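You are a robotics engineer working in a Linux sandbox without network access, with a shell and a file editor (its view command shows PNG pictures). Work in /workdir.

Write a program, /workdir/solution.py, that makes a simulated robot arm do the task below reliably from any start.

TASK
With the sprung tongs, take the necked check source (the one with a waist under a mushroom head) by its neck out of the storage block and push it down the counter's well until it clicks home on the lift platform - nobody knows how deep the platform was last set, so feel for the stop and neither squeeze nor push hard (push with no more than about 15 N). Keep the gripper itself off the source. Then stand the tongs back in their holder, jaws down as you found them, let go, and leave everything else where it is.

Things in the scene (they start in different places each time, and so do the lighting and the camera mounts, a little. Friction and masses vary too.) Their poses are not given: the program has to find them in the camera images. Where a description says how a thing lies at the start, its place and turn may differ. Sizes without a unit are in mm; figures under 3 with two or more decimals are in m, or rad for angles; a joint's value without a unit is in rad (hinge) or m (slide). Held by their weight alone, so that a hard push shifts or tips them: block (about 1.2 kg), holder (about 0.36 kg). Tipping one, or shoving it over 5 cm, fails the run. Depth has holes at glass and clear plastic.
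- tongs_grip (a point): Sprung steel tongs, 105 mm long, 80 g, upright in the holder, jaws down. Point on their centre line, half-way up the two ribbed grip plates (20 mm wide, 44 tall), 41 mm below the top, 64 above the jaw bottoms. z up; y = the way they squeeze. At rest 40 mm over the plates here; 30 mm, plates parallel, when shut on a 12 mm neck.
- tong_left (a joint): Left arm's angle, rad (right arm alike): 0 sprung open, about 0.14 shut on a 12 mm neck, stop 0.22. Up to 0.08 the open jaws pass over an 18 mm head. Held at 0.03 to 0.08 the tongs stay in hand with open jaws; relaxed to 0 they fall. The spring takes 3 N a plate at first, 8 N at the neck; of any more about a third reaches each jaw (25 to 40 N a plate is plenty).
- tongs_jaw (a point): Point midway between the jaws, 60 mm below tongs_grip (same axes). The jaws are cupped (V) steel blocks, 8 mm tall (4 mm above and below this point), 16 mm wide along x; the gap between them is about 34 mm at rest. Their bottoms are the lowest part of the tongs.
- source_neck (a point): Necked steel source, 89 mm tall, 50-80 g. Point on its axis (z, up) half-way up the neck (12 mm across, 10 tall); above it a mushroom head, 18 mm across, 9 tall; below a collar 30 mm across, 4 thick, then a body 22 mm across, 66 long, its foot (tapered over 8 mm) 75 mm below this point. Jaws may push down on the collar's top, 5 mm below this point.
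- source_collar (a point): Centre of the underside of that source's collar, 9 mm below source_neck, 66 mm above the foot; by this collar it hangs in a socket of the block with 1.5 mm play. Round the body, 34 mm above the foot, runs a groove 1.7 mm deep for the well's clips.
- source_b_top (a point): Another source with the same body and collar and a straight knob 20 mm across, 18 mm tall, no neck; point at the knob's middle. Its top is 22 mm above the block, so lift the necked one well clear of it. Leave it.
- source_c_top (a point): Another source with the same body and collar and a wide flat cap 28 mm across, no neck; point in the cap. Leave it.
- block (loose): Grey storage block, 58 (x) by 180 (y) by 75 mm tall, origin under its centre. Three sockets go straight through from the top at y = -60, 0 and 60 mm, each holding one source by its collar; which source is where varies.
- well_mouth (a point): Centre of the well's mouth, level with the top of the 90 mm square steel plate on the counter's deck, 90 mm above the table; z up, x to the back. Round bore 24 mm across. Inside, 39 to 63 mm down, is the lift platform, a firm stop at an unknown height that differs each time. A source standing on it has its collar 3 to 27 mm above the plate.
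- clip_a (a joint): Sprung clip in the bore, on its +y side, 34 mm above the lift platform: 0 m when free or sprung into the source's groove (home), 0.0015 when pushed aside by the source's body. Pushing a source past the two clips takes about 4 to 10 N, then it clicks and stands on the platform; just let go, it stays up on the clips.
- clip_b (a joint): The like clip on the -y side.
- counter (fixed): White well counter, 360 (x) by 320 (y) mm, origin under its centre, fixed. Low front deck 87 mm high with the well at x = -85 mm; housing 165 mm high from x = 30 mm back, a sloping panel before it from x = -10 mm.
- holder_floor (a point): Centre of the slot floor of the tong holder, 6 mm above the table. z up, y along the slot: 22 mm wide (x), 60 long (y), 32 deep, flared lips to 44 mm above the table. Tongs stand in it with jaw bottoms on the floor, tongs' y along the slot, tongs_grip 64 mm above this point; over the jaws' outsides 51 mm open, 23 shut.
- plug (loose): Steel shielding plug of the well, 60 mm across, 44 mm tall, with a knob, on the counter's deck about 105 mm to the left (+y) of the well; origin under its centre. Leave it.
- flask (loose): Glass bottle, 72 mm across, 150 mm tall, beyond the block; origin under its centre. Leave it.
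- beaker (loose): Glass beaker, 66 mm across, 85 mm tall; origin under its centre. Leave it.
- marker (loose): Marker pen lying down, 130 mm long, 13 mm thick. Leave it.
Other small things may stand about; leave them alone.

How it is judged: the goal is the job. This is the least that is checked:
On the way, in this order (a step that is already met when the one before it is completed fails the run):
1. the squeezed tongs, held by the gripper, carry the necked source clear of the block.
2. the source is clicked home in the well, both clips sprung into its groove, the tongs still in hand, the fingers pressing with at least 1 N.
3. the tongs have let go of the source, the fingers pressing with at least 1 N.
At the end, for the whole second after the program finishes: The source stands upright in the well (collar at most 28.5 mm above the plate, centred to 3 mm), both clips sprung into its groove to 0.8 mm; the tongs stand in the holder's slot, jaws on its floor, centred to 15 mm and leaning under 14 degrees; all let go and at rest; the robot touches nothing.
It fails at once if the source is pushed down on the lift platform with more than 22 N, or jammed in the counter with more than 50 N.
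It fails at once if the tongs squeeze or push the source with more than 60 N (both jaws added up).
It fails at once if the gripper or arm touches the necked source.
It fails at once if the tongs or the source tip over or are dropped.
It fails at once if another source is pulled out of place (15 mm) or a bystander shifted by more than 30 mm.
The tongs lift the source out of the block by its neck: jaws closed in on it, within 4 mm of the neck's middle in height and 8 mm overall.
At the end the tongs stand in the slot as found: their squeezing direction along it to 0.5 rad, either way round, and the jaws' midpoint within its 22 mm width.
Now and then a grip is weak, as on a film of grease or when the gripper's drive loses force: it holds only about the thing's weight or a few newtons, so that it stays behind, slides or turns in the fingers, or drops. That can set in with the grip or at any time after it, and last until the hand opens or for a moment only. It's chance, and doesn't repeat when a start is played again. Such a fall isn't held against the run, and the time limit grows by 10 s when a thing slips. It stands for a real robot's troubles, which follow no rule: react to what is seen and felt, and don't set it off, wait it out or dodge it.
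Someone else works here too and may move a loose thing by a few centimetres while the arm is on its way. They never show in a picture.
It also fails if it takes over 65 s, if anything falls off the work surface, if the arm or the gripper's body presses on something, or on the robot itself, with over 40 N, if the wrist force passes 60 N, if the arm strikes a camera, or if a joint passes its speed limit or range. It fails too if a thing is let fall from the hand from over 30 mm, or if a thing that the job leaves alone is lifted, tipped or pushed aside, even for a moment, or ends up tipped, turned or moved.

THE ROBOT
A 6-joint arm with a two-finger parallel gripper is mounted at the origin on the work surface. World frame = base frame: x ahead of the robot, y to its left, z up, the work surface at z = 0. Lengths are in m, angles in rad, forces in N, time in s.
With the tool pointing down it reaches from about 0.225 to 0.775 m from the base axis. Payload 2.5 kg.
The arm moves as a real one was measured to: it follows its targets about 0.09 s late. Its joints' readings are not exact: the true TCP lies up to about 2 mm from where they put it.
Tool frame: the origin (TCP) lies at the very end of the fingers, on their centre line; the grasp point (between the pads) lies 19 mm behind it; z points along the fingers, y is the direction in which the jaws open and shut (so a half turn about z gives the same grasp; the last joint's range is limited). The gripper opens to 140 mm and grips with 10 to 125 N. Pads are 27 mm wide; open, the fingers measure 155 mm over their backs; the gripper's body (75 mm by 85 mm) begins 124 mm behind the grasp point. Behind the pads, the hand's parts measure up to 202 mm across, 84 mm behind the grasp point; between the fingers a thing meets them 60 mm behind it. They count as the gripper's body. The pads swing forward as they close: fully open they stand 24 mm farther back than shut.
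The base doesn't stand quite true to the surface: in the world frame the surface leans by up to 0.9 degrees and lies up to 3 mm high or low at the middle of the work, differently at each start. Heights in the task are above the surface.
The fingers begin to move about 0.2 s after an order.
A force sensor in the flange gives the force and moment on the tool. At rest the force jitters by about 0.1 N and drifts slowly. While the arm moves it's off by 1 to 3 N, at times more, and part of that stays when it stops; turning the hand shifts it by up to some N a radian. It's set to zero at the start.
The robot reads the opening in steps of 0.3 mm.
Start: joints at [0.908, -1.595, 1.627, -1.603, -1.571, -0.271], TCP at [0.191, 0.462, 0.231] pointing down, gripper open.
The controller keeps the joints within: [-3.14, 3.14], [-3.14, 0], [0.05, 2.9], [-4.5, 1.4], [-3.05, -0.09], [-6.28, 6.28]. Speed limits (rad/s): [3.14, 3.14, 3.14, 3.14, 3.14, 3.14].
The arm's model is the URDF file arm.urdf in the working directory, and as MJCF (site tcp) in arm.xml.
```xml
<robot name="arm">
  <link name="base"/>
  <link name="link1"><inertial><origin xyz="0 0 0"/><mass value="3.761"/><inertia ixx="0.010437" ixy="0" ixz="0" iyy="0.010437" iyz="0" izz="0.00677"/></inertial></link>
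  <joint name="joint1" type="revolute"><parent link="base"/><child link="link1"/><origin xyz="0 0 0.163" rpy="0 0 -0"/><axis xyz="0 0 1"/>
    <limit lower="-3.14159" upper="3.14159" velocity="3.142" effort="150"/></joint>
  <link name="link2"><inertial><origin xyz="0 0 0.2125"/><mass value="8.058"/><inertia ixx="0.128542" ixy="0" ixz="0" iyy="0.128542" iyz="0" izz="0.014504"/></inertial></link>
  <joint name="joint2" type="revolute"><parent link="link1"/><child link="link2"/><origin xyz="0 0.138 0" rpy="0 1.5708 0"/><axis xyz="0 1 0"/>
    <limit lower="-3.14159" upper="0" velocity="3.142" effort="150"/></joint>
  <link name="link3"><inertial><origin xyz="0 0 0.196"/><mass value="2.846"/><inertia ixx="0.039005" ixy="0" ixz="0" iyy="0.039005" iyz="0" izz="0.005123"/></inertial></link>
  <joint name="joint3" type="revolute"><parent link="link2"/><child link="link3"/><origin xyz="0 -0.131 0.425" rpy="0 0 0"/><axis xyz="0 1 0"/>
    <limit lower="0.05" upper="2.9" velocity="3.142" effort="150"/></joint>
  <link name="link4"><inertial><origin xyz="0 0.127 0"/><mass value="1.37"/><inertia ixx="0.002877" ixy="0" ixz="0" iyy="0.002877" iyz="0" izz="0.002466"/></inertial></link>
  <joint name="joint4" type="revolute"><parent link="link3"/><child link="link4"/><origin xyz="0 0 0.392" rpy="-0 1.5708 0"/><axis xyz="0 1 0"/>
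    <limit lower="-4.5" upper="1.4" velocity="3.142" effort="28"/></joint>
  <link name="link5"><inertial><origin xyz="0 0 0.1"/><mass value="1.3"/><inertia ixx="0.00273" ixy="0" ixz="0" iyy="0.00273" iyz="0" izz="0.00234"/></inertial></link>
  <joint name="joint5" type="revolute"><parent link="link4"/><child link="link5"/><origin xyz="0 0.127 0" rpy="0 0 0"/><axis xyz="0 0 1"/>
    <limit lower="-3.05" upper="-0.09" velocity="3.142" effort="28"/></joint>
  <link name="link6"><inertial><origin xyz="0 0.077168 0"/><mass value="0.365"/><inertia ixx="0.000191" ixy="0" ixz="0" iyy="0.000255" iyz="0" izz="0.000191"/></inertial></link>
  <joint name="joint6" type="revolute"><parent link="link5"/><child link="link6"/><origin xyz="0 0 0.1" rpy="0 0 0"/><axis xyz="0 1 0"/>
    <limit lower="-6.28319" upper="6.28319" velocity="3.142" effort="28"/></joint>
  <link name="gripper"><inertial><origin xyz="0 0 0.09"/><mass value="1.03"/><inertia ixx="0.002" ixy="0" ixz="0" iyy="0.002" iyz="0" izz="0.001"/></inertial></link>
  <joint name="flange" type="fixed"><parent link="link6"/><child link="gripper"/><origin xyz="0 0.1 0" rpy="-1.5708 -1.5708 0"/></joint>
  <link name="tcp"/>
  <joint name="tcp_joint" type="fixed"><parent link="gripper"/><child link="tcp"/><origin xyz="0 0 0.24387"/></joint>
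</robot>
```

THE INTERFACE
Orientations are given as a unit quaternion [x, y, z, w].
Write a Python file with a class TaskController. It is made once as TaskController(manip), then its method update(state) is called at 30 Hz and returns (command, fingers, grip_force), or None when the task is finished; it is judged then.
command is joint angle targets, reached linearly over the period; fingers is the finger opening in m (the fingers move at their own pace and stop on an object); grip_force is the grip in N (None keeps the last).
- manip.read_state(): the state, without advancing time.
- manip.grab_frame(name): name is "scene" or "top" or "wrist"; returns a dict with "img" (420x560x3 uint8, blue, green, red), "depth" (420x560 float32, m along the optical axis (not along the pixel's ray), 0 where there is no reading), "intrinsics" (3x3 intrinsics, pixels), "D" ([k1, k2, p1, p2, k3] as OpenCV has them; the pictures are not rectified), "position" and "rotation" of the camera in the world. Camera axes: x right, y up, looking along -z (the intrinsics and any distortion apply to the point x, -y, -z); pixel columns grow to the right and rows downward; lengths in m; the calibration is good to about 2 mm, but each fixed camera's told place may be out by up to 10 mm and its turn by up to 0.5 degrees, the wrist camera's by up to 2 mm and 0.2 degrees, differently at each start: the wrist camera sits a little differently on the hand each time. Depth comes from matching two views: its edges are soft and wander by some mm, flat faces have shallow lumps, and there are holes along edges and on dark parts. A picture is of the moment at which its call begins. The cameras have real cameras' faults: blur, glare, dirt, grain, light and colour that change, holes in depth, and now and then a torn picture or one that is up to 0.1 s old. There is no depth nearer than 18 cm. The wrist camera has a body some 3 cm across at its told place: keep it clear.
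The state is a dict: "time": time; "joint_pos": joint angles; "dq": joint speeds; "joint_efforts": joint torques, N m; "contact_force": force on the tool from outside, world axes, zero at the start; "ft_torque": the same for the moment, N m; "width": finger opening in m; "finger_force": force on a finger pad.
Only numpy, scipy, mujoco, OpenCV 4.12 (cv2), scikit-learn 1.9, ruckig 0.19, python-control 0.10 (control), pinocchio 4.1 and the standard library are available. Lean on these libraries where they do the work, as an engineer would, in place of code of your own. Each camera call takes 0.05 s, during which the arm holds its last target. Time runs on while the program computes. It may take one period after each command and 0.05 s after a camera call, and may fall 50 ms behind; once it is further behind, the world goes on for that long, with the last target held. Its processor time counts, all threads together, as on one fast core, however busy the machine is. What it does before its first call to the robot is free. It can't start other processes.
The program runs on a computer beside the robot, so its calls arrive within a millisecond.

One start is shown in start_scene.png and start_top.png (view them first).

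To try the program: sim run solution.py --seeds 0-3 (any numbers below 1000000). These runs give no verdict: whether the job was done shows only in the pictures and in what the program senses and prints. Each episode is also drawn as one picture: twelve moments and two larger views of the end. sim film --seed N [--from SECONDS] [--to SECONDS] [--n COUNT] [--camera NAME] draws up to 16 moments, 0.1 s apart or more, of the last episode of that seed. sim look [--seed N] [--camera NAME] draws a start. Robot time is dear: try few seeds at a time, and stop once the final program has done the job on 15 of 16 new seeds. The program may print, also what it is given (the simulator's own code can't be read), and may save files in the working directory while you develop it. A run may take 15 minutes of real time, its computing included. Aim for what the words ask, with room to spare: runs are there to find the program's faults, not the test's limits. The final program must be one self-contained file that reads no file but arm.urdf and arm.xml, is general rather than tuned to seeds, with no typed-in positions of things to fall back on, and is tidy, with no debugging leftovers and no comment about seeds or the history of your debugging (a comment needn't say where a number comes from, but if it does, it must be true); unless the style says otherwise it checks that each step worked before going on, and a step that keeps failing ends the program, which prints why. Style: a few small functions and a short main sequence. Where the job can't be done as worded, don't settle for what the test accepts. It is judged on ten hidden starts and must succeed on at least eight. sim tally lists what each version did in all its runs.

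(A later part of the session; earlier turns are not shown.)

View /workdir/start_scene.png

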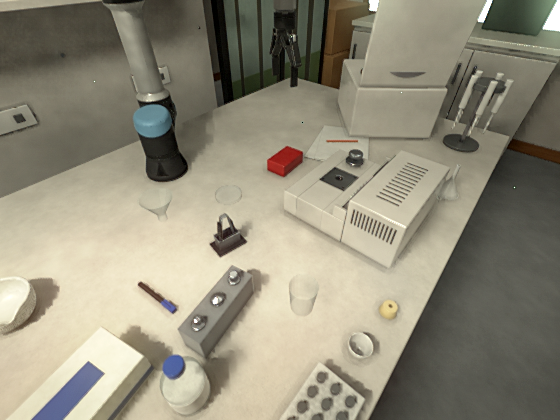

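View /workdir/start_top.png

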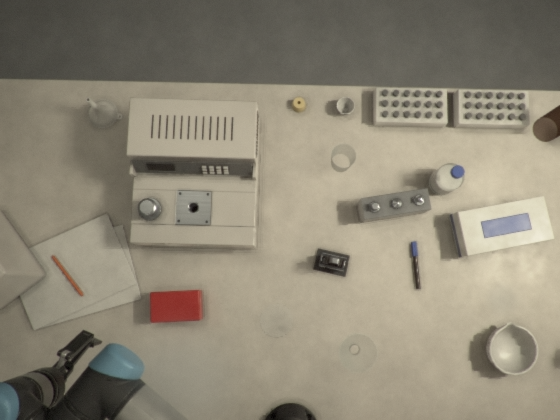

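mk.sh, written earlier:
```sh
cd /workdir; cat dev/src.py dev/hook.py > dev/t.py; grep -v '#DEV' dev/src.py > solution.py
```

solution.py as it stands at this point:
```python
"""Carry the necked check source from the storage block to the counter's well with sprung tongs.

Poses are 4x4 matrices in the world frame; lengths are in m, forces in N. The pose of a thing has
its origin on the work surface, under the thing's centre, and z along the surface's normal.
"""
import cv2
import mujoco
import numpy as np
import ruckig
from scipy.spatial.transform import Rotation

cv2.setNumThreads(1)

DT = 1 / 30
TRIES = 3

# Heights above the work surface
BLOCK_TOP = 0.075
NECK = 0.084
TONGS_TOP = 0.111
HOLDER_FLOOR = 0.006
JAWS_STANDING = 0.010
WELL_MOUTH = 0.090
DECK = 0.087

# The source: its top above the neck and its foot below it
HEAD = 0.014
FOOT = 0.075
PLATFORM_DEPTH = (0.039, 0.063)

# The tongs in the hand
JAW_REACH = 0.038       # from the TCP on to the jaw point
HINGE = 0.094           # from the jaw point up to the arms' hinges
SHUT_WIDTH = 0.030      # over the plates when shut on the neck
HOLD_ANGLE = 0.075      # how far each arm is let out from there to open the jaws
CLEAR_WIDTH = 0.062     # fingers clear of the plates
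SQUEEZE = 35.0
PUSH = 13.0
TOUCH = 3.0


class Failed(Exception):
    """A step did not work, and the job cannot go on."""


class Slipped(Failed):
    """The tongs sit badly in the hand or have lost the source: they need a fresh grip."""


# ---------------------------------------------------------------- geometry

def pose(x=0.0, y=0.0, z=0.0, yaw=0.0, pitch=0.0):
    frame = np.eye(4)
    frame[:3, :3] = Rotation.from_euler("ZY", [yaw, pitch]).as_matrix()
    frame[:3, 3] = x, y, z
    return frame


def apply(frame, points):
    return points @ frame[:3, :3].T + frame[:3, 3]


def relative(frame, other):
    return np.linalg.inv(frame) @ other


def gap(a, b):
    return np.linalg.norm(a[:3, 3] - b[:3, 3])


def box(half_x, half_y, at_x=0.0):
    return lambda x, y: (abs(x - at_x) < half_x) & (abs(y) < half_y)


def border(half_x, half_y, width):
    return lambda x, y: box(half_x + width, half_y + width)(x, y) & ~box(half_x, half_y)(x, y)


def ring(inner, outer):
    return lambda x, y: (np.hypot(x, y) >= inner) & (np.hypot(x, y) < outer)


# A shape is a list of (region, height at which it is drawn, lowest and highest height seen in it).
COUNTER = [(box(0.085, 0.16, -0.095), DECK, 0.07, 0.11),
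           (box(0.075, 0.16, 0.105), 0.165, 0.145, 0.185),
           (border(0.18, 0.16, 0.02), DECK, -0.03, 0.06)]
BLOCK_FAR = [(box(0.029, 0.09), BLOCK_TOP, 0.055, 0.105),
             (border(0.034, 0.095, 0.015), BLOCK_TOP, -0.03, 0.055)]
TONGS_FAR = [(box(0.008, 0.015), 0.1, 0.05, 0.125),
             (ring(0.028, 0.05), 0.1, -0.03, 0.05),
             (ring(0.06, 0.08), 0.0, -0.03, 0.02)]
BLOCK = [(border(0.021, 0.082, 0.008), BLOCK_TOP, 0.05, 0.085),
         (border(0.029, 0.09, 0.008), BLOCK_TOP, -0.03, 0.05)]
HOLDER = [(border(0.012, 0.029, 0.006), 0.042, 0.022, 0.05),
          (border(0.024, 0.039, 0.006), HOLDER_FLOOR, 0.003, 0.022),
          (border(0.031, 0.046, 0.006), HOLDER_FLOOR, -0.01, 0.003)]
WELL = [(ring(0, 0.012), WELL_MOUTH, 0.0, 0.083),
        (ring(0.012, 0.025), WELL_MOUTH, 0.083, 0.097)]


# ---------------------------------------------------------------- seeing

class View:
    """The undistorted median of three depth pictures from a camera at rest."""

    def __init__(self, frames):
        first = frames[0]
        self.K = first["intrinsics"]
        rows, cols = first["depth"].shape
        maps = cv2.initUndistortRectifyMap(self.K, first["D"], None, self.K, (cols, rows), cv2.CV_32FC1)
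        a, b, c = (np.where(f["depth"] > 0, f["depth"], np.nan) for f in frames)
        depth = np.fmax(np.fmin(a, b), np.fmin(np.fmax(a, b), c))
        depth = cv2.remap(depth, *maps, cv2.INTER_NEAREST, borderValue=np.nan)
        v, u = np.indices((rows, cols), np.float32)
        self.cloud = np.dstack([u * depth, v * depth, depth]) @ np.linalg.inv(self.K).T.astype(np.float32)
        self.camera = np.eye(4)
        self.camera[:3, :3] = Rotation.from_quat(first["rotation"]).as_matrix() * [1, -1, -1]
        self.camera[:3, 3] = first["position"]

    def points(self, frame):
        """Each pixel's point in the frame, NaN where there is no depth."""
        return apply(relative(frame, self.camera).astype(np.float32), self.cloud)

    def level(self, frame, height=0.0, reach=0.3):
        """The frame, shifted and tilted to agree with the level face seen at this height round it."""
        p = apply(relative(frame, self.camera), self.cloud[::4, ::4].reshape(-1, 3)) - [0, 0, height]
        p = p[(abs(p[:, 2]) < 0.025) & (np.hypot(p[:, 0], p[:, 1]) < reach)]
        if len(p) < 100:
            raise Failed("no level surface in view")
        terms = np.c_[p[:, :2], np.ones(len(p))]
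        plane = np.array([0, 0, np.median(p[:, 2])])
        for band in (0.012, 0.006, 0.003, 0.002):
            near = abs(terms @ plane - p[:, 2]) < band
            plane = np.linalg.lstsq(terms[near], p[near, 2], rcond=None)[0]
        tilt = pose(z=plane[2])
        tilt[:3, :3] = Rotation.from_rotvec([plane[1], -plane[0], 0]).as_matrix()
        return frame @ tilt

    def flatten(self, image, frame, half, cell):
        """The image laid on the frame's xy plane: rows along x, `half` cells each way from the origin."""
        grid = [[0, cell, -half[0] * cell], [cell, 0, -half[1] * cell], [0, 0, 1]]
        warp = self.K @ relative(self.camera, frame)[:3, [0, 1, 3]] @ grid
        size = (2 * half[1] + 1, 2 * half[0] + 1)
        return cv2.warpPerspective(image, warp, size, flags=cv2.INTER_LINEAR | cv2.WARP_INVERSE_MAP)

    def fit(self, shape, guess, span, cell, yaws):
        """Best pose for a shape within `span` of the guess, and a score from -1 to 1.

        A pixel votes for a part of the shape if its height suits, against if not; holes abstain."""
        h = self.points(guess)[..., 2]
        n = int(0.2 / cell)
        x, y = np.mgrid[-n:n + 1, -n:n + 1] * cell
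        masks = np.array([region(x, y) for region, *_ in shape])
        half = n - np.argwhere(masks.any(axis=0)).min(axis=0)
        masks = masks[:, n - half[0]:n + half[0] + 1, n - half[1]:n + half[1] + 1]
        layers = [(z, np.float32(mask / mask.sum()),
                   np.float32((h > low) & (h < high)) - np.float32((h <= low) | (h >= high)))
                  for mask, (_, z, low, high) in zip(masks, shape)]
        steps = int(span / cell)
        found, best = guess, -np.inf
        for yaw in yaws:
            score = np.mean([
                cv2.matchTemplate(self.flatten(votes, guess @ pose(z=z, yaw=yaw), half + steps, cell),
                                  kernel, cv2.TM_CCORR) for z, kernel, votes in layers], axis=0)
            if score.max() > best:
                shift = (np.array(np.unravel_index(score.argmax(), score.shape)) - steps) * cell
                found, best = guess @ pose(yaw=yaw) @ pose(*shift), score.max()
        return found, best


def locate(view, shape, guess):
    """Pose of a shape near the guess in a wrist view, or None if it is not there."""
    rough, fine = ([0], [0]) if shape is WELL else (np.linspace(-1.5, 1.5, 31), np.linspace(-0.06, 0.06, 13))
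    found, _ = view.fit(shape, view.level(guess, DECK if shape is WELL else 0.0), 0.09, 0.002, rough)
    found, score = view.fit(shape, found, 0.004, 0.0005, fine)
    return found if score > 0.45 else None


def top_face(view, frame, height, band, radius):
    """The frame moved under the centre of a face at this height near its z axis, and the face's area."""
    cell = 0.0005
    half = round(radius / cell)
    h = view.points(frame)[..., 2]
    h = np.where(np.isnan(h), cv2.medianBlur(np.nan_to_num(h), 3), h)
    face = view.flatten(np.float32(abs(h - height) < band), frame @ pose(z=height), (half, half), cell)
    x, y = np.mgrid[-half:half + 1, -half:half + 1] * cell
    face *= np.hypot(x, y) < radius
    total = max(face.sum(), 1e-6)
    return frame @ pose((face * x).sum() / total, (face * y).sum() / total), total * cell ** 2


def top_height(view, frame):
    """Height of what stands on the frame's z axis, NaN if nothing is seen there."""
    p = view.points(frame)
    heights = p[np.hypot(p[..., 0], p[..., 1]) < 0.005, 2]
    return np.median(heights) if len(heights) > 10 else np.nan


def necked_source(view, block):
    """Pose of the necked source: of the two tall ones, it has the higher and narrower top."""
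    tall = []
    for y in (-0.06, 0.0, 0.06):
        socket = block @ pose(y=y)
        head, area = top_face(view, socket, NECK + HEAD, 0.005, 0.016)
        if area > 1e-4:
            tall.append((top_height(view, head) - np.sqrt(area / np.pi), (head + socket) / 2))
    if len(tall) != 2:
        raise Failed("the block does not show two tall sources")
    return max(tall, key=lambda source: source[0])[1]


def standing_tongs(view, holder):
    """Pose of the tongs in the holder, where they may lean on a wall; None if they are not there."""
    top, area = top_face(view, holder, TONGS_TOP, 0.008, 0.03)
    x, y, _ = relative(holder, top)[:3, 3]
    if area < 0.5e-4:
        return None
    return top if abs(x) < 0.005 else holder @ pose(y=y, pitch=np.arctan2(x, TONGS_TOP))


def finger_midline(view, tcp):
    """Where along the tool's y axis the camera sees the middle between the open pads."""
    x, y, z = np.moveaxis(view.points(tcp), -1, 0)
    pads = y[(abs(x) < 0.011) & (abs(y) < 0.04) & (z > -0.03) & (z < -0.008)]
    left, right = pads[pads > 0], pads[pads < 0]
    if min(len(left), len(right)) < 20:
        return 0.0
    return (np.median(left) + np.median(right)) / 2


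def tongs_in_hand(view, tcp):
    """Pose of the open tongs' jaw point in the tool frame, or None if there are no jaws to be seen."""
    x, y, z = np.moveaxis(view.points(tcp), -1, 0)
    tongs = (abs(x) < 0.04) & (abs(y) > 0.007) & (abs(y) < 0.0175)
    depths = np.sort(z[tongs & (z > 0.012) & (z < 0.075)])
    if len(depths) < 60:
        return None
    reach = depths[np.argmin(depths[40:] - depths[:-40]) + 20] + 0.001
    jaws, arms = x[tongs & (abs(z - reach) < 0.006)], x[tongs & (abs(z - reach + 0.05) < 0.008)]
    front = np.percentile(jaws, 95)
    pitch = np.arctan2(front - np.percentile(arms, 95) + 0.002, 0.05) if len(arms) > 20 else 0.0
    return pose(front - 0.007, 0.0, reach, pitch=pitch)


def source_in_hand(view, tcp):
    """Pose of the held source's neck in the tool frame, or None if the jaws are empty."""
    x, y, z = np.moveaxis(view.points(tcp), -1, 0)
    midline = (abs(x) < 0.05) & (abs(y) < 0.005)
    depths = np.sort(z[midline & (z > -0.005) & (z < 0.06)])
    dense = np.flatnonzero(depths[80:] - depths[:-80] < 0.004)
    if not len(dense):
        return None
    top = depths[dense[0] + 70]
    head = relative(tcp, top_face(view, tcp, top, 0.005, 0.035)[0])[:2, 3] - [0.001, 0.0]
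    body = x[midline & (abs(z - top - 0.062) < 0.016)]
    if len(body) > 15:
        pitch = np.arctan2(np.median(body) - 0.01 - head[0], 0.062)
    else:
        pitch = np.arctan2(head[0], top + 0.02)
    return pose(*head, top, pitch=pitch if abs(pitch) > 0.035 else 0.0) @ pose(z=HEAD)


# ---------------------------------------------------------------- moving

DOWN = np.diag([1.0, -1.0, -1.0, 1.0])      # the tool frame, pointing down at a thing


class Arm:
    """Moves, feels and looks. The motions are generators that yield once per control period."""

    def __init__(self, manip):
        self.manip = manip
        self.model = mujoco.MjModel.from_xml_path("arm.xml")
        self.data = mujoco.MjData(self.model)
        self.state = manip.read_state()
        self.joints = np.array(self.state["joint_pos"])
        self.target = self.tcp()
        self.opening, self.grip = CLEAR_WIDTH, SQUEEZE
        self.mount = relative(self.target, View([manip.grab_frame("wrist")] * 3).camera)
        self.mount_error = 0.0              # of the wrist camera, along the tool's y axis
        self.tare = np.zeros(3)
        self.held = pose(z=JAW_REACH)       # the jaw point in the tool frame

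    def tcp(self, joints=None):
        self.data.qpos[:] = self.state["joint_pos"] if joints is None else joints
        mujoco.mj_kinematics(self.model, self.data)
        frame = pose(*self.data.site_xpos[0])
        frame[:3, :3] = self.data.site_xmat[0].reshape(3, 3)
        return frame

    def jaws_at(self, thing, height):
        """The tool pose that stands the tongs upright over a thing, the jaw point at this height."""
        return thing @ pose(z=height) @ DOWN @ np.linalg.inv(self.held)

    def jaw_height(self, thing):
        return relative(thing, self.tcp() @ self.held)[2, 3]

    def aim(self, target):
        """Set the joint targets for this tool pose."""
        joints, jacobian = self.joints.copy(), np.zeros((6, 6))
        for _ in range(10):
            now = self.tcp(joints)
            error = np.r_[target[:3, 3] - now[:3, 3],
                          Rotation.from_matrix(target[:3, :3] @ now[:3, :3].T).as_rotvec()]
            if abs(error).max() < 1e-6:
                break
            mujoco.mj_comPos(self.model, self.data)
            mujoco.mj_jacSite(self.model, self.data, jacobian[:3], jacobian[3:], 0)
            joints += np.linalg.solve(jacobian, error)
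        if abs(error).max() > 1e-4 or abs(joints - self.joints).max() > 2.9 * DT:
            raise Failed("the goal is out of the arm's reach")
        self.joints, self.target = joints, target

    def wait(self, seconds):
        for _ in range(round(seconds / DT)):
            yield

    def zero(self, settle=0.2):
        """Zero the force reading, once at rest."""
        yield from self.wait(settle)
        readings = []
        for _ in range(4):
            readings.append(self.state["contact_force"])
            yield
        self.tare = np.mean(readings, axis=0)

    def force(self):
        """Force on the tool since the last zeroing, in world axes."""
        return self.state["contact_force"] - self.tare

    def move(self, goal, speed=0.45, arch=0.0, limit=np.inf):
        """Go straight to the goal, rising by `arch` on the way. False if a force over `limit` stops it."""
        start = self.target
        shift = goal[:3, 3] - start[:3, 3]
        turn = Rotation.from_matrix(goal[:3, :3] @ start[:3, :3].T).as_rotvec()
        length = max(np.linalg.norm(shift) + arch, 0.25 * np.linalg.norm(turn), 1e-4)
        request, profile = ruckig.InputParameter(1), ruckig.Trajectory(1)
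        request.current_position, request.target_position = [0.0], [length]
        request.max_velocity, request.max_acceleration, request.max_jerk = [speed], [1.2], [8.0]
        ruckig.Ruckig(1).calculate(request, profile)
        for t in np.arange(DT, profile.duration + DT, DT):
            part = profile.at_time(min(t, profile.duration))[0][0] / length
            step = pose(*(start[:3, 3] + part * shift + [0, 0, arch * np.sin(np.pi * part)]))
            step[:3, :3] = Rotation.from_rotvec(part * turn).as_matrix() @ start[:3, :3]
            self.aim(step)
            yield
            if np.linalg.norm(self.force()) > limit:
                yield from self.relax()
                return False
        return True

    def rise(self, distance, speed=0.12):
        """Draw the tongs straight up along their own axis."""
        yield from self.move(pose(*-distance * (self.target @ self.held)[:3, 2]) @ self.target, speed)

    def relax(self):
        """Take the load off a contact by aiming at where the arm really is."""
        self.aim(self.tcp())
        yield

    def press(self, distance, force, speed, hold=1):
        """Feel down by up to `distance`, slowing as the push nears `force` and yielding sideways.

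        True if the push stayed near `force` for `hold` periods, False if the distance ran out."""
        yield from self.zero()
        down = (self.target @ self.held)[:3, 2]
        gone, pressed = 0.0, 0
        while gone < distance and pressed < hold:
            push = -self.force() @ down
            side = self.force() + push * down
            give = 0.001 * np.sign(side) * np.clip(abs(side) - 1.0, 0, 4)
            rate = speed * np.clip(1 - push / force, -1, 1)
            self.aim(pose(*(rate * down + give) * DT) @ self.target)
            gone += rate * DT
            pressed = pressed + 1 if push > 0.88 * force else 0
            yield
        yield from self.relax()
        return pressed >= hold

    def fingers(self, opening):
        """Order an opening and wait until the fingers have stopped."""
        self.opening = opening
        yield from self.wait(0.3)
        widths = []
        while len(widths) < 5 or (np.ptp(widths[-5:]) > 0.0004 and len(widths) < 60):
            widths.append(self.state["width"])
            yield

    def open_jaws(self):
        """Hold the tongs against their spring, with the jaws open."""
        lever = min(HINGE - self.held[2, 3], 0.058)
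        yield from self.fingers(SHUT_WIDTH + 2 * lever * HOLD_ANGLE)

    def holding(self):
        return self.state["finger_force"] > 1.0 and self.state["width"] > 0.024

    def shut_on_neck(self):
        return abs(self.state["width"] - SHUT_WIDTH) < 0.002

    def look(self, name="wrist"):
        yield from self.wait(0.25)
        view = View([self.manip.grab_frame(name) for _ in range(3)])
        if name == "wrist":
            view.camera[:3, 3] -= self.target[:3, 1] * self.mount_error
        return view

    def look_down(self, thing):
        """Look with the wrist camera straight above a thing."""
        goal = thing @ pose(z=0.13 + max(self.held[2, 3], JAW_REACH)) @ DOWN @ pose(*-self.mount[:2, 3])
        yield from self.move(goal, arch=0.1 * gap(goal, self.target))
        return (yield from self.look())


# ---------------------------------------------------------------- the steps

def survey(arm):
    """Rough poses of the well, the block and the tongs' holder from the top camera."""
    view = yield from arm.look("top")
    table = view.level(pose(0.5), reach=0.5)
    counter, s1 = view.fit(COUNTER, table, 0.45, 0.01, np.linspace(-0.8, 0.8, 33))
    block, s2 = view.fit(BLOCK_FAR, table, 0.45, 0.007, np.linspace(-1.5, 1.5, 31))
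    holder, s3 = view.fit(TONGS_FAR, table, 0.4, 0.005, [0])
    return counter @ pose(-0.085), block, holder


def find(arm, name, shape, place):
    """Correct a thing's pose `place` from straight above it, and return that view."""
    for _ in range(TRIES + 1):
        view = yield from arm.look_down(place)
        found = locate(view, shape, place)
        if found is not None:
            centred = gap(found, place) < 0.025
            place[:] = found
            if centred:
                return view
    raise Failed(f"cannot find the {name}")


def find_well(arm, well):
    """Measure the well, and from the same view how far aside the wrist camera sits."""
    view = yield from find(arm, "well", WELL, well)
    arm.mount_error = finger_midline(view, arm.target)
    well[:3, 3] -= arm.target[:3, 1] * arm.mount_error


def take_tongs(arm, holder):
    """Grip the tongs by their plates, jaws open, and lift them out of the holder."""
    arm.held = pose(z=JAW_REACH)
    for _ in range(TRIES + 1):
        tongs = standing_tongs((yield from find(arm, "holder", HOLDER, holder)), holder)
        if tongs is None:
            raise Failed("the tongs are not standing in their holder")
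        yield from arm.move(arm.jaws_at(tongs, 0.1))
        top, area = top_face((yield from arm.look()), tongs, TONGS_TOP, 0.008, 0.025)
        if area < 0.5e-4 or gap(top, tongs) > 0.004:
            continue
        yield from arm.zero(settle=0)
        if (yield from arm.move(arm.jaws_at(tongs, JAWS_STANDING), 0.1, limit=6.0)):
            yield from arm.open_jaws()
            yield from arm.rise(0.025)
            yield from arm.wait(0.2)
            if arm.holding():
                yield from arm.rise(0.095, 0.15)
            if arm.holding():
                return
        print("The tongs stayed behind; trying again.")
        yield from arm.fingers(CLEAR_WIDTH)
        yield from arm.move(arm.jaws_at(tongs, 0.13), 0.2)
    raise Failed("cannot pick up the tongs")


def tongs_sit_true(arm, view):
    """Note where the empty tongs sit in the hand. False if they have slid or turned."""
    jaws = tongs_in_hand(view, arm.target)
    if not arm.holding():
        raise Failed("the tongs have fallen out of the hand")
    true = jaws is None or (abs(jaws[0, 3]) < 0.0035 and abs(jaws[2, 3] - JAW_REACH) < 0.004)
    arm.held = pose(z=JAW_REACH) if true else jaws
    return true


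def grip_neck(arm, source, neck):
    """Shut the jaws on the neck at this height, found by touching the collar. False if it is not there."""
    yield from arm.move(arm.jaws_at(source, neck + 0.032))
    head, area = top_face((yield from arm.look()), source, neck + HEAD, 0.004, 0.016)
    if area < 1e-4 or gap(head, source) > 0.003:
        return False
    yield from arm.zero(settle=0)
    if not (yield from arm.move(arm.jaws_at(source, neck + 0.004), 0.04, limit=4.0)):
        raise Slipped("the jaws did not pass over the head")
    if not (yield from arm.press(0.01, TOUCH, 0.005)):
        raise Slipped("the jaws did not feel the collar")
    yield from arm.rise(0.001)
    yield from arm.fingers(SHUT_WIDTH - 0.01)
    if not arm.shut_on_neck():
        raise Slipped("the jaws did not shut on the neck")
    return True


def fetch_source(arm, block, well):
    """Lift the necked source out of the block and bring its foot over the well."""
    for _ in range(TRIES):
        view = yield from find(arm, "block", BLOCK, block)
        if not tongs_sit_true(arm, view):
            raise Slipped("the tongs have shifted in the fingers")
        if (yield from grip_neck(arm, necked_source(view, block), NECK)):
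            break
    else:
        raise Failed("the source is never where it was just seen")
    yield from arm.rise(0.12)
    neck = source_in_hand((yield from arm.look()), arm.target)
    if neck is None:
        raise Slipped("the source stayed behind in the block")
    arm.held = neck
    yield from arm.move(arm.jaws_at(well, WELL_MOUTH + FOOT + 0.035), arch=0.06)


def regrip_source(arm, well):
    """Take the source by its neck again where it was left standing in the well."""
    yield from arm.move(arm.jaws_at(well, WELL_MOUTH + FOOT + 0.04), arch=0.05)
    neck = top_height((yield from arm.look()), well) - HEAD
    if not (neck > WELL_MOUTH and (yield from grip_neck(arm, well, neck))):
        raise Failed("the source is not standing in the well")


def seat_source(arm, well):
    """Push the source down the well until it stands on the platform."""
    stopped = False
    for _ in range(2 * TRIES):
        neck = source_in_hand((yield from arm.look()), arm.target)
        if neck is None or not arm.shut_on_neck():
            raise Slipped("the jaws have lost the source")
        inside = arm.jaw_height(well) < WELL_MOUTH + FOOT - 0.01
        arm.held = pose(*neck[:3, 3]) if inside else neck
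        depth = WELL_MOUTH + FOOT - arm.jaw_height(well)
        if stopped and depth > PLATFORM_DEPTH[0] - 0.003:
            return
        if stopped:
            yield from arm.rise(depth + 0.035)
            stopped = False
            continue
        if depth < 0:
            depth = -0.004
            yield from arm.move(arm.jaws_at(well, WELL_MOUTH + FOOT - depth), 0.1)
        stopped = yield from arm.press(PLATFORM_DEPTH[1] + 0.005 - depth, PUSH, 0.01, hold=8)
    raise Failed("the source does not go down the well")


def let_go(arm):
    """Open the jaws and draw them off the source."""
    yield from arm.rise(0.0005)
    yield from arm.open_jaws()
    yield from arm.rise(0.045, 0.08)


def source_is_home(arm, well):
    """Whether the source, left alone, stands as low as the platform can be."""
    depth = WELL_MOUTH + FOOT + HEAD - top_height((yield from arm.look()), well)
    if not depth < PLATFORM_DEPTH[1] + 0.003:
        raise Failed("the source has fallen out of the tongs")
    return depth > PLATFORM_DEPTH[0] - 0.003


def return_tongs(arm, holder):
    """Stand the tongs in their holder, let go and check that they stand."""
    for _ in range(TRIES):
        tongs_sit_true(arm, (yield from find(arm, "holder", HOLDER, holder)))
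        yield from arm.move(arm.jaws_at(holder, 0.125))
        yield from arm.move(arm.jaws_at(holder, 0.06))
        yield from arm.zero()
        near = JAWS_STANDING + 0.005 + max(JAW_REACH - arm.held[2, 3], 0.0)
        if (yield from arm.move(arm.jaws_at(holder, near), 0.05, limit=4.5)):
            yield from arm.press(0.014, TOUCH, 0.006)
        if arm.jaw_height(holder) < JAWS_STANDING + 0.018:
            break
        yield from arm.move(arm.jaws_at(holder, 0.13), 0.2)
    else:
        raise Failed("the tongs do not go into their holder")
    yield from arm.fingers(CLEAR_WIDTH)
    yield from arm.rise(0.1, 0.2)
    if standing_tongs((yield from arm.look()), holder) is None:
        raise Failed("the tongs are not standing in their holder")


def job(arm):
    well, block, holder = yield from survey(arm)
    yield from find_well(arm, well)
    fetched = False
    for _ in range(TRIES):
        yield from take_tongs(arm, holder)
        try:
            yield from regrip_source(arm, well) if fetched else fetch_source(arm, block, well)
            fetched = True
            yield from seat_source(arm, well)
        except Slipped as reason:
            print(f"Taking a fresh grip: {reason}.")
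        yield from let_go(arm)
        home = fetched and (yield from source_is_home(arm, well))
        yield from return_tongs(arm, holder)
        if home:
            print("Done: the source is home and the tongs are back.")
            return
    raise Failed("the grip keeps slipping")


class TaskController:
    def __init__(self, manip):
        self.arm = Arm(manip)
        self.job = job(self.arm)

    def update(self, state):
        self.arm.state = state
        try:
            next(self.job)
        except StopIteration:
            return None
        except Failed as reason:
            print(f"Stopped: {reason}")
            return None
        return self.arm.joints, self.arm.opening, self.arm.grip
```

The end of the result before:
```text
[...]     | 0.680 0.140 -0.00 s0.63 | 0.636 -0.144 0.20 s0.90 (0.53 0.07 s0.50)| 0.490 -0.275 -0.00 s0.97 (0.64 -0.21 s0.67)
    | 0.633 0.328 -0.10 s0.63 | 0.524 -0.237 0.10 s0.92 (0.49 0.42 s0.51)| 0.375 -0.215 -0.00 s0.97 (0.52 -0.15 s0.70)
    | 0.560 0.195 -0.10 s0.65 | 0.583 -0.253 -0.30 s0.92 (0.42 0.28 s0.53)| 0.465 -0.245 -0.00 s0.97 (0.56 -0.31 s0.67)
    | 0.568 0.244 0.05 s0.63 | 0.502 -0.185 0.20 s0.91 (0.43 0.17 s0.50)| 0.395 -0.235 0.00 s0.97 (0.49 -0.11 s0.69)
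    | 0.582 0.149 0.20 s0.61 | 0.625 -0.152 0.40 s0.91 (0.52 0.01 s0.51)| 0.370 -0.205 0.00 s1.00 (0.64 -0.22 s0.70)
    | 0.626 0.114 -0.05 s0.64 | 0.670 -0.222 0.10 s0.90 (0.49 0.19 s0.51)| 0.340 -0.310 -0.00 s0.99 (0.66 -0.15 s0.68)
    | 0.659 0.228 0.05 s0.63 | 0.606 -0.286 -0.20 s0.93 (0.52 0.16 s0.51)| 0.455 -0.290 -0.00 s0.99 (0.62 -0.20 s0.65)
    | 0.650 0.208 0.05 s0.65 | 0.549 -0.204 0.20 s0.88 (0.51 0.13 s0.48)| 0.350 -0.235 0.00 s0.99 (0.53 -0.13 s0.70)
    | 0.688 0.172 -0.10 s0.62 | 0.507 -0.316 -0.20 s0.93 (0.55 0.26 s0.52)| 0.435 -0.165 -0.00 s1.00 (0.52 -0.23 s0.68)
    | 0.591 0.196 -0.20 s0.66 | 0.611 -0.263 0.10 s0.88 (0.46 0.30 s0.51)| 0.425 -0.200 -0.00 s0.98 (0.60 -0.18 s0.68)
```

```bash
cd /workdir; sed -i 's/np.percentile(arms, 95) + 0.002, 0.05/np.percentile(arms, 95) + 0.0035, 0.05/' dev/src.py; sh dev/mk.sh; rm data/fr_* data/col_*; sim run dev/t.py --seeds 11-22 > o.txt; grep -vE 'head|fingers 0|survey|drawn' o.txt | cut -c1-130
```

```text
seed 11: ran (36.71 s, 0.19 s of it while the program computed)
  peaks (forces smoothed over 0.04 s; joint_speed as a share of its limit): {'wrist_N': 11.34, 'joint_speed': 0.5}
  printed:
      2.1 locate [ 0.4503  0.2785 -0.0071] -0.25 0.9356 off 0.0119
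      2.1 mount 0.00024335086
      4.5 locate [ 0.3152 -0.2918 -0.0044] -0.3 0.8667 off 0.0095
      4.5 tongs [ 0.     -0.0002] 248.8325
     10.3 locate [ 0.4852 -0.1778 -0.0042] 0.11 0.9309 off 0.0106
     10.3 jaws 260 [-0.0011  0.0375 -0.0142]
     11.6 hover [0.0006 0.0007] 202.2583
     14.3 collar -0.0011
     16.4 neck [-0.0003  0.0009  0.0382 -0.0089] 48
     18.4 neck [-0.0004  0.0011  0.0381 -0.0059] 48
     18.4 depth False -0.0349
     25.2 neck [-0.0002  0.0001  0.0371  0.2578] 491
     25.2 depth True 0.0416
     27.0 seated 0.0422
     29.4 locate [ 0.3149 -0.2912 -0.0044] -0.29 0.8636 off 0.0007120571418198555
     29.4 jaws 241 [-0.001   0.0377 -0.0148]
     33.7 floor 0.01
     35.3 tongs [0.0004 0.0005] 279.0986
     35.3 Done: the source is home and the tongs are back.
    log 7666
seed 12: ran (36.98 s, 0.3 s of it while the program computed)
  peaks (forces smoothed over 0.04 s; joint_speed as a share of its limit): {'wrist_N': 12.2, 'joint_speed': 0.47}
  printed:
      2.1 locate [ 0.4799  0.1922 -0.001 ] -0.15 0.9522 off 0.0067
      2.1 mount -0.000762322
      4.2 locate [ 0.3572 -0.2337  0.0013] 0.24 0.8513 off 0.0121
      4.2 tongs [ 0.     -0.0002] 248.2766
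     10.3 locate [ 0.6572 -0.2596  0.0038] -0.28 0.9336 off 0.0092
     10.3 jaws 242 [-0.0009  0.0377  0.0019]
     11.5 hover [ 0.001 -0.   ] 221.0786
     14.1 collar -0.000569493349736952
     16.3 neck [-0.0004  0.0003  0.038   0.0004] 69
     18.5 neck [-0.0003  0.0004  0.0379  0.0002] 62
     18.5 depth False -0.035
     25.7 neck [-0.0008  0.0002  0.0369 -0.019 ] 0
     25.7 depth True 0.0469
     27.4 seated 0.0473
     29.6 locate [ 0.3572 -0.2337  0.0015] 0.24 0.8517 off 0.00015657194305246562
     29.6 jaws 252 [-0.0001  0.0371  0.0166]
     33.9 floor 0.0098
     35.5 tongs [0.0007 0.0009] 279.3054
     35.5 Done: the source is home and the tongs are back.
    log 0485
seed 13: ran (37.12 s, 0.23 s of it while the program computed)
  peaks (forces smoothed over 0.04 s; joint_speed as a share of its limit): {'wrist_N': 12.05, 'joint_speed': 0.36}
  printed:
      2.0 locate [0.4788 0.3544 0.0022] -0.0999 0.9561 off 0.0125
      2.0 mount 0.000396437
      4.5 locate [ 0.4255 -0.2696  0.0004] -0.31 0.8309 off 0.0246
      4.5 tongs [0.0003 0.0004] 257.2007
     10.3 locate [ 0.5993 -0.2898 -0.0014] -0.3 0.9279 off 0.0135
     10.3 jaws 254 [-0.001   0.0376 -0.0006]
     11.4 hover [0.0009 0.0009] 199.1716
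     14.2 collar -0.0008459485439537701
     16.3 neck [ 0.0004  0.0005  0.0383 -0.0221] 49
     18.9 neck [ 0.0003  0.0007  0.0382 -0.0212] 49
     18.9 depth False -0.0349
     25.5 neck [-0.0003  0.0007  0.0372  0.2279] 654
     25.5 depth True 0.0403
     27.3 seated 0.0408
     29.8 locate [ 0.4255 -0.2696  0.0005] -0.3 0.8597 off 4.6156698995844506e-05
     29.8 jaws 239 [-0.001   0.0381 -0.0022]
     34.1 floor 0.0099
     35.7 tongs [0.0006 0.0003] 263.0522
     35.7 Done: the source is home and the tongs are back.
    log 8882
seed 14: ran (37.27 s, 0.22 s of it while the program computed)
  peaks (forces smoothed over 0.04 s; joint_speed as a share of its limit): {'wrist_N': 11.85, 'joint_speed': 0.33}
  printed:
      2.1 locate [ 0.4972  0.2731 -0.005 ] 0.15 0.9607 off 0.0085
      2.1 mount 9.872019e-06
      4.1 locate [ 0.5232 -0.1924 -0.0026] 0.34 0.8784 off 0.0116
      4.1 tongs [0.0004 0.0004] 261.1321
      9.9 locate [ 0.6165 -0.109  -0.0025] 0.11 0.9156 off 0.0138
      9.9 jaws 283 [-0.0016  0.0362 -0.0067]
     11.1 hover [-0.0001 -0.0003] 221.3137
     13.8 collar -0.0009821419390686065
     15.9 neck [-0.0007 -0.      0.0369 -0.0087] 45
     17.9 neck [-0.0009  0.0007  0.037  -0.0083] 52
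     17.9 depth False -0.0348
     25.9 neck [-0.0009  0.0005  0.0359 -0.0207] 0
     25.9 depth True 0.0535
     27.7 seated 0.054
     29.9 locate [ 0.5233 -0.1929 -0.0023] 0.33 0.909 off 0.0005814270328754685
     29.9 jaws 253 [-0.0017  0.0366 -0.0046]
     34.2 floor 0.0097
     35.8 tongs [-0.      0.0006] 270.325
     35.8 Done: the source is home and the tongs are back.
    log 3486
seed 15: ran (37.16 s, 0.24 s of it while the program computed)
  peaks (forces smoothed over 0.04 s; joint_speed as a share of its limit): {'wrist_N': 11.75, 'joint_speed': 0.42}
  printed:
      2.0 locate [0.4725 0.3045 0.0008] -0.1999 0.9569 off 0.0082
      2.0 mount -0.0023
      4.0 locate [ 0.4253 -0.1061 -0.0035] -0.19 0.8301 off 0.0011
      4.0 tongs [0.0003 0.0006] 247.7156
     10.0 locate [ 0.692  -0.1065 -0.0032] 0.04 0.9331 off 0.0091
     10.0 jaws 255 [-0.0001  0.0372 -0.0037]
     11.2 hover [0.0007 0.0005] 203.2688
     14.0 collar -0.0012
     16.2 neck [ 0.0006  0.0006  0.0379 -0.0015] 53
     18.2 neck [ 0.0006 -0.      0.0379 -0.0034] 57
     18.2 depth False -0.0349
     26.0 neck [-0.     -0.      0.0369 -0.0001] 0
     26.0 depth True 0.0521
     27.8 seated 0.0521
     29.8 locate [ 0.4254 -0.1056 -0.0035] -0.19 0.8447 off 0.0005012377721019506
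     29.8 jaws 228 [-0.0002  0.038  -0.0022]
     34.1 floor 0.0099
     35.7 tongs [0.0006 0.0005] 267.0217
     35.7 Done: the source is home and the tongs are back.
    log 8319
seed 16: ran (36.6 s, 0.28 s of it while the program computed)
  peaks (forces smoothed over 0.04 s; joint_speed as a share of its limit): {'wrist_N': 12.0, 'joint_speed': 0.39}
  printed:
      2.3 locate [0.4671 0.1228 0.0019] -0.1001 0.9579 off 0.0097
      2.3 mount -0.00049651135
      3.9 locate [ 0.4451 -0.146   0.0039] 0.06 0.8555 off 0.0081
      3.9 tongs [-0.0003  0.0009] 253.0049
      9.8 locate [ 0.5358 -0.2822  0.0043] -0.25 0.9323 off 0.0162
      9.8 jaws 237 [-0.0003  0.0381  0.0015]
     11.1 hover [0.0005 0.0002] 188.834
     13.9 collar -0.0013
     16.0 neck [-0.      0.0001  0.0381  0.0001] 48
     17.9 neck [-0.0001  0.0003  0.0378 -0.0009] 49
     17.9 depth False -0.0351
     25.8 neck [-0.0007  0.0003  0.0368 -0.0155] 0
     25.8 depth True 0.0535
     27.6 seated 0.0535
     29.2 locate [ 0.4451 -0.146   0.0039] 0.06 0.8499 off 5.96380603207394e-05
     29.2 jaws 230 [-0.0002  0.0371  0.0087]
     33.5 floor 0.0098
     35.1 tongs [0.0008 0.0011] 290.0562
     35.1 Done: the source is home and the tongs are back.
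    log 8585
seed 17: ran (36.06 s, 0.24 s of it while the program computed)
  peaks (forces smoothed over 0.04 s; joint_speed as a share of its limit): {'wrist_N': 11.45, 'joint_speed': 0.45}
  printed:
      2.2 locate [0.5231 0.1604 0.0039] -0.1 0.9452 off 0.0151
      2.2 mount -0.0008498281
      4.0 locate [ 0.4132 -0.1591  0.0004] 0.2799 0.8124 off 0.0169
      4.0 tongs [-0.0003  0.0002] 239.7117
      9.9 locate [ 0.5217 -0.2988 -0.0012] -0.29 0.9387 off 0.0199
      9.9 jaws 258 [0.0005 0.0384 0.0151]
     11.1 hover [0.0011 0.0001] 207.604
     13.7 collar -0.0008351071061570708
     15.9 neck [ 0.0008  0.0008  0.0386 -0.0095] 49
     18.0 neck [ 0.0006  0.0002  0.0385 -0.0068] 60
     18.0 depth False -0.0349
     24.9 neck [0.0008 0.0007 0.0375 0.5266] 88
     24.9 depth True 0.042
     26.7 seated 0.044
     28.6 locate [ 0.4129 -0.1597  0.0006] 0.2799 0.8283 off 0.0007270438256765663
     28.6 jaws 257 [0.0003 0.0394 0.0104]
     33.0 floor 0.0098
     34.6 tongs [0.0019 0.0004] 250.3889
     34.6 Done: the source is home and the tongs are back.
    log 3006
seed 18: ran (39.15 s, 0.23 s of it while the program computed)
  peaks (forces smoothed over 0.04 s; joint_speed as a share of its limit): {'wrist_N': 11.59, 'joint_speed': 0.37}
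  printed:
      2.1 locate [0.5647 0.3046 0.0028] -0.2 0.9723 off 0.0062
      2.1 mount 4.1374005e-05
      4.3 locate [ 0.4489 -0.2011  0.0006] 0.04 0.8473 off 0.0155
      4.3 tongs [-0.0001  0.    ] 261.4487
     10.2 locate [ 0.5918 -0.2852  0.0022] 0.29 0.9287 off 0.0117
     10.2 jaws 239 [-0.0006  0.0372 -0.0086]
     11.4 hover [0.0011 0.0009] 199.928
     14.4 collar -0.0015
     16.5 neck [ 0.0002 -0.0003  0.0382  0.0078] 55
     18.8 neck [ 0.0002 -0.0005  0.0382  0.0089] 56
     18.8 depth False -0.0348
     27.7 neck [-0.0001  0.      0.037  -0.0019] 0
     27.7 depth True 0.0618
     29.4 seated 0.0621
     31.8 locate [ 0.4489 -0.2016  0.0007] 0.0299 0.8766 off 0.0005110551948329516
     31.8 jaws 230 [-0.0007  0.0377 -0.011 ]
     36.1 floor 0.0098
     37.7 tongs [0.0009 0.0012] 291.7852
     37.7 Done: the source is home and the tongs are back.
    log 2159
seed 19: ran (37.04 s, 0.26 s of it while the program computed)
  peaks (forces smoothed over 0.04 s; joint_speed as a share of its limit): {'wrist_N': 11.07, 'joint_speed': 0.39}
  printed:
      2.4 locate [0.608  0.1632 0.0012] -0.2 0.953 off 0.0098
      2.4 mount -0.0015
      4.6 locate [ 0.3672 -0.2729 -0.0033] 0.1099 0.8505 off 0.0165
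      4.6 tongs [0.0005 0.0005] 250.5889
     10.4 locate [ 0.5056 -0.1891 -0.0018] -0.06 0.9263 off 0.0175
     10.4 jaws 241 [-0.0004  0.0376 -0.0024]
     11.6 hover [ 0.001  -0.0006] 196.7109
     14.2 collar -0.0005261481596690459
     16.3 neck [ 0.0003  0.0006  0.0387 -0.0039] 54
     18.4 neck [ 0.0005 -0.0001  0.0386 -0.0069] 50
     18.4 depth False -0.0349
     25.6 neck [-0.0003  0.0002  0.0376  0.5456] 18
     25.6 depth True 0.0443
     27.4 seated 0.0463
     29.7 locate [ 0.3677 -0.2733 -0.0031] 0.1099 0.8615 off 0.0007364870036602999
     29.7 jaws 251 [-0.0005  0.0385 -0.0036]
     34.0 floor 0.0097
     35.6 tongs [0.0018 0.0006] 238.6814
     35.6 Done: the source is home and the tongs are back.
    log 1557
seed 20: ran (37.12 s, 0.33 s of it while the program computed)
  peaks (forces smoothed over 0.04 s; joint_speed as a share of its limit): {'wrist_N': 12.45, 'joint_speed': 0.38}
  printed:
      2.2 locate [ 0.4665  0.1934 -0.0016] 3.2107038088432533e-06 0.9376 off 0.0154
      2.2 mount -0.0005752146
      4.4 locate [ 0.4266 -0.3244  0.0032] -0.3299 0.8379 off 0.012
      4.4 tongs [0.0002 0.0005] 258.2073
     10.2 locate [ 0.5569 -0.2701  0.0037] -0.14 0.9333 off 0.0137
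     10.2 jaws 235 [-0.0003  0.0372  0.0012]
     11.4 hover [0.0007 0.0005] 204.4392
     14.2 collar -0.0014
     16.4 neck [-0.0001  0.      0.0383 -0.0048] 43
     18.4 neck [ 0.0004  0.0004  0.0382 -0.0135] 46
     18.4 depth False -0.0349
     25.7 neck [0.0001 0.0005 0.0372 0.0029] 0
     25.7 depth True 0.0486
     27.5 seated 0.0487
     29.7 locate [ 0.4268 -0.3239  0.0031] -0.33 0.8583 off 0.0005122587754544235
     29.7 jaws 231 [-0.0003  0.0366  0.0032]
     34.1 floor 0.0101
     35.7 tongs [0.0009 0.0005] 280.7979
     35.7 Done: the source is home and the tongs are back.
    log 6207
seed 21: ran (37.08 s, 0.26 s of it while the program computed)
  peaks (forces smoothed over 0.04 s; joint_speed as a share of its limit): {'wrist_N': 11.85, 'joint_speed': 0.43}
  printed:
      2.5 locate [ 0.6206  0.1224 -0.0003] -0.2001 0.9414 off 0.0145
      2.5 mount -0.00033560768
      4.3 locate [ 0.4074 -0.1784  0.0051] 0.23 0.8522 off 0.0221
      4.3 tongs [ 0.0003 -0.0001] 237.4841
     10.1 locate [ 0.5651 -0.1809  0.0029] 0.34 0.9361 off 0.0151
     10.1 jaws 236 [-0.0003  0.0373  0.0057]
     11.3 hover [ 0.0005 -0.0001] 200.7124
     14.0 collar -0.0011
     16.1 neck [-0.0003  0.0002  0.0381  0.0194] 58
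     17.9 neck [-0.0006  0.0003  0.0381  0.0244] 56
     17.9 depth False -0.0348
     25.9 neck [-0.0003  0.0004  0.0371 -0.0076] 0
     25.9 depth True 0.0537
     27.7 seated 0.054
     29.7 locate [ 0.4081 -0.1788  0.0052] 0.23 0.8775 off 0.0007289026993140511
     29.7 jaws 233 [-0.0002  0.038   0.0031]
     34.0 floor 0.0097
     35.6 tongs [0.0009 0.0006] 279.2107
     35.6 Done: the source is home and the tongs are back.
    log 9995
seed 22: ran (37.38 s, 0.19 s of it while the program computed)
  peaks (forces smoothed over 0.04 s; joint_speed as a share of its limit): {'wrist_N': 11.31, 'joint_speed': 0.32}
  printed:
      2.2 locate [ 0.5085  0.1896 -0.0028] 0.05 0.947 off 0.0112
      2.2 mount -0.000579346
      4.3 locate [ 0.439  -0.2801  0.0002] 0.06 0.8648 off 0.0046
      4.3 tongs [ 0.0001 -0.0001] 252.4468
     10.0 locate [ 0.5895 -0.3065 -0.0008] -0.01 0.9249 off 0.0075
     10.0 jaws 234 [-0.001   0.0392 -0.0069]
     11.3 hover [ 0.0006 -0.0006] 204.3262
     13.8 collar -0.0005380988536913545
     16.0 neck [-0.0004  0.0003  0.0386 -0.0013] 63
     18.4 neck [-0.0003  0.0009  0.0386  0.0012] 61
     18.4 depth False -0.0349
     26.1 neck [-0.0001  0.0003  0.0376 -0.0033] 0
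     26.1 depth True 0.0501
     27.8 seated 0.05
     30.0 locate [ 0.439  -0.2806  0.0002] 0.06 0.8615 off 0.000501644235080498
     30.0 jaws 227 [-0.0011  0.039  -0.0067]
     34.3 floor 0.0099
     35.9 tongs [0.0008 0.    ] 261.8198
     35.9 Done: the source is home and the tongs are back.
    log 5335
12 run
```

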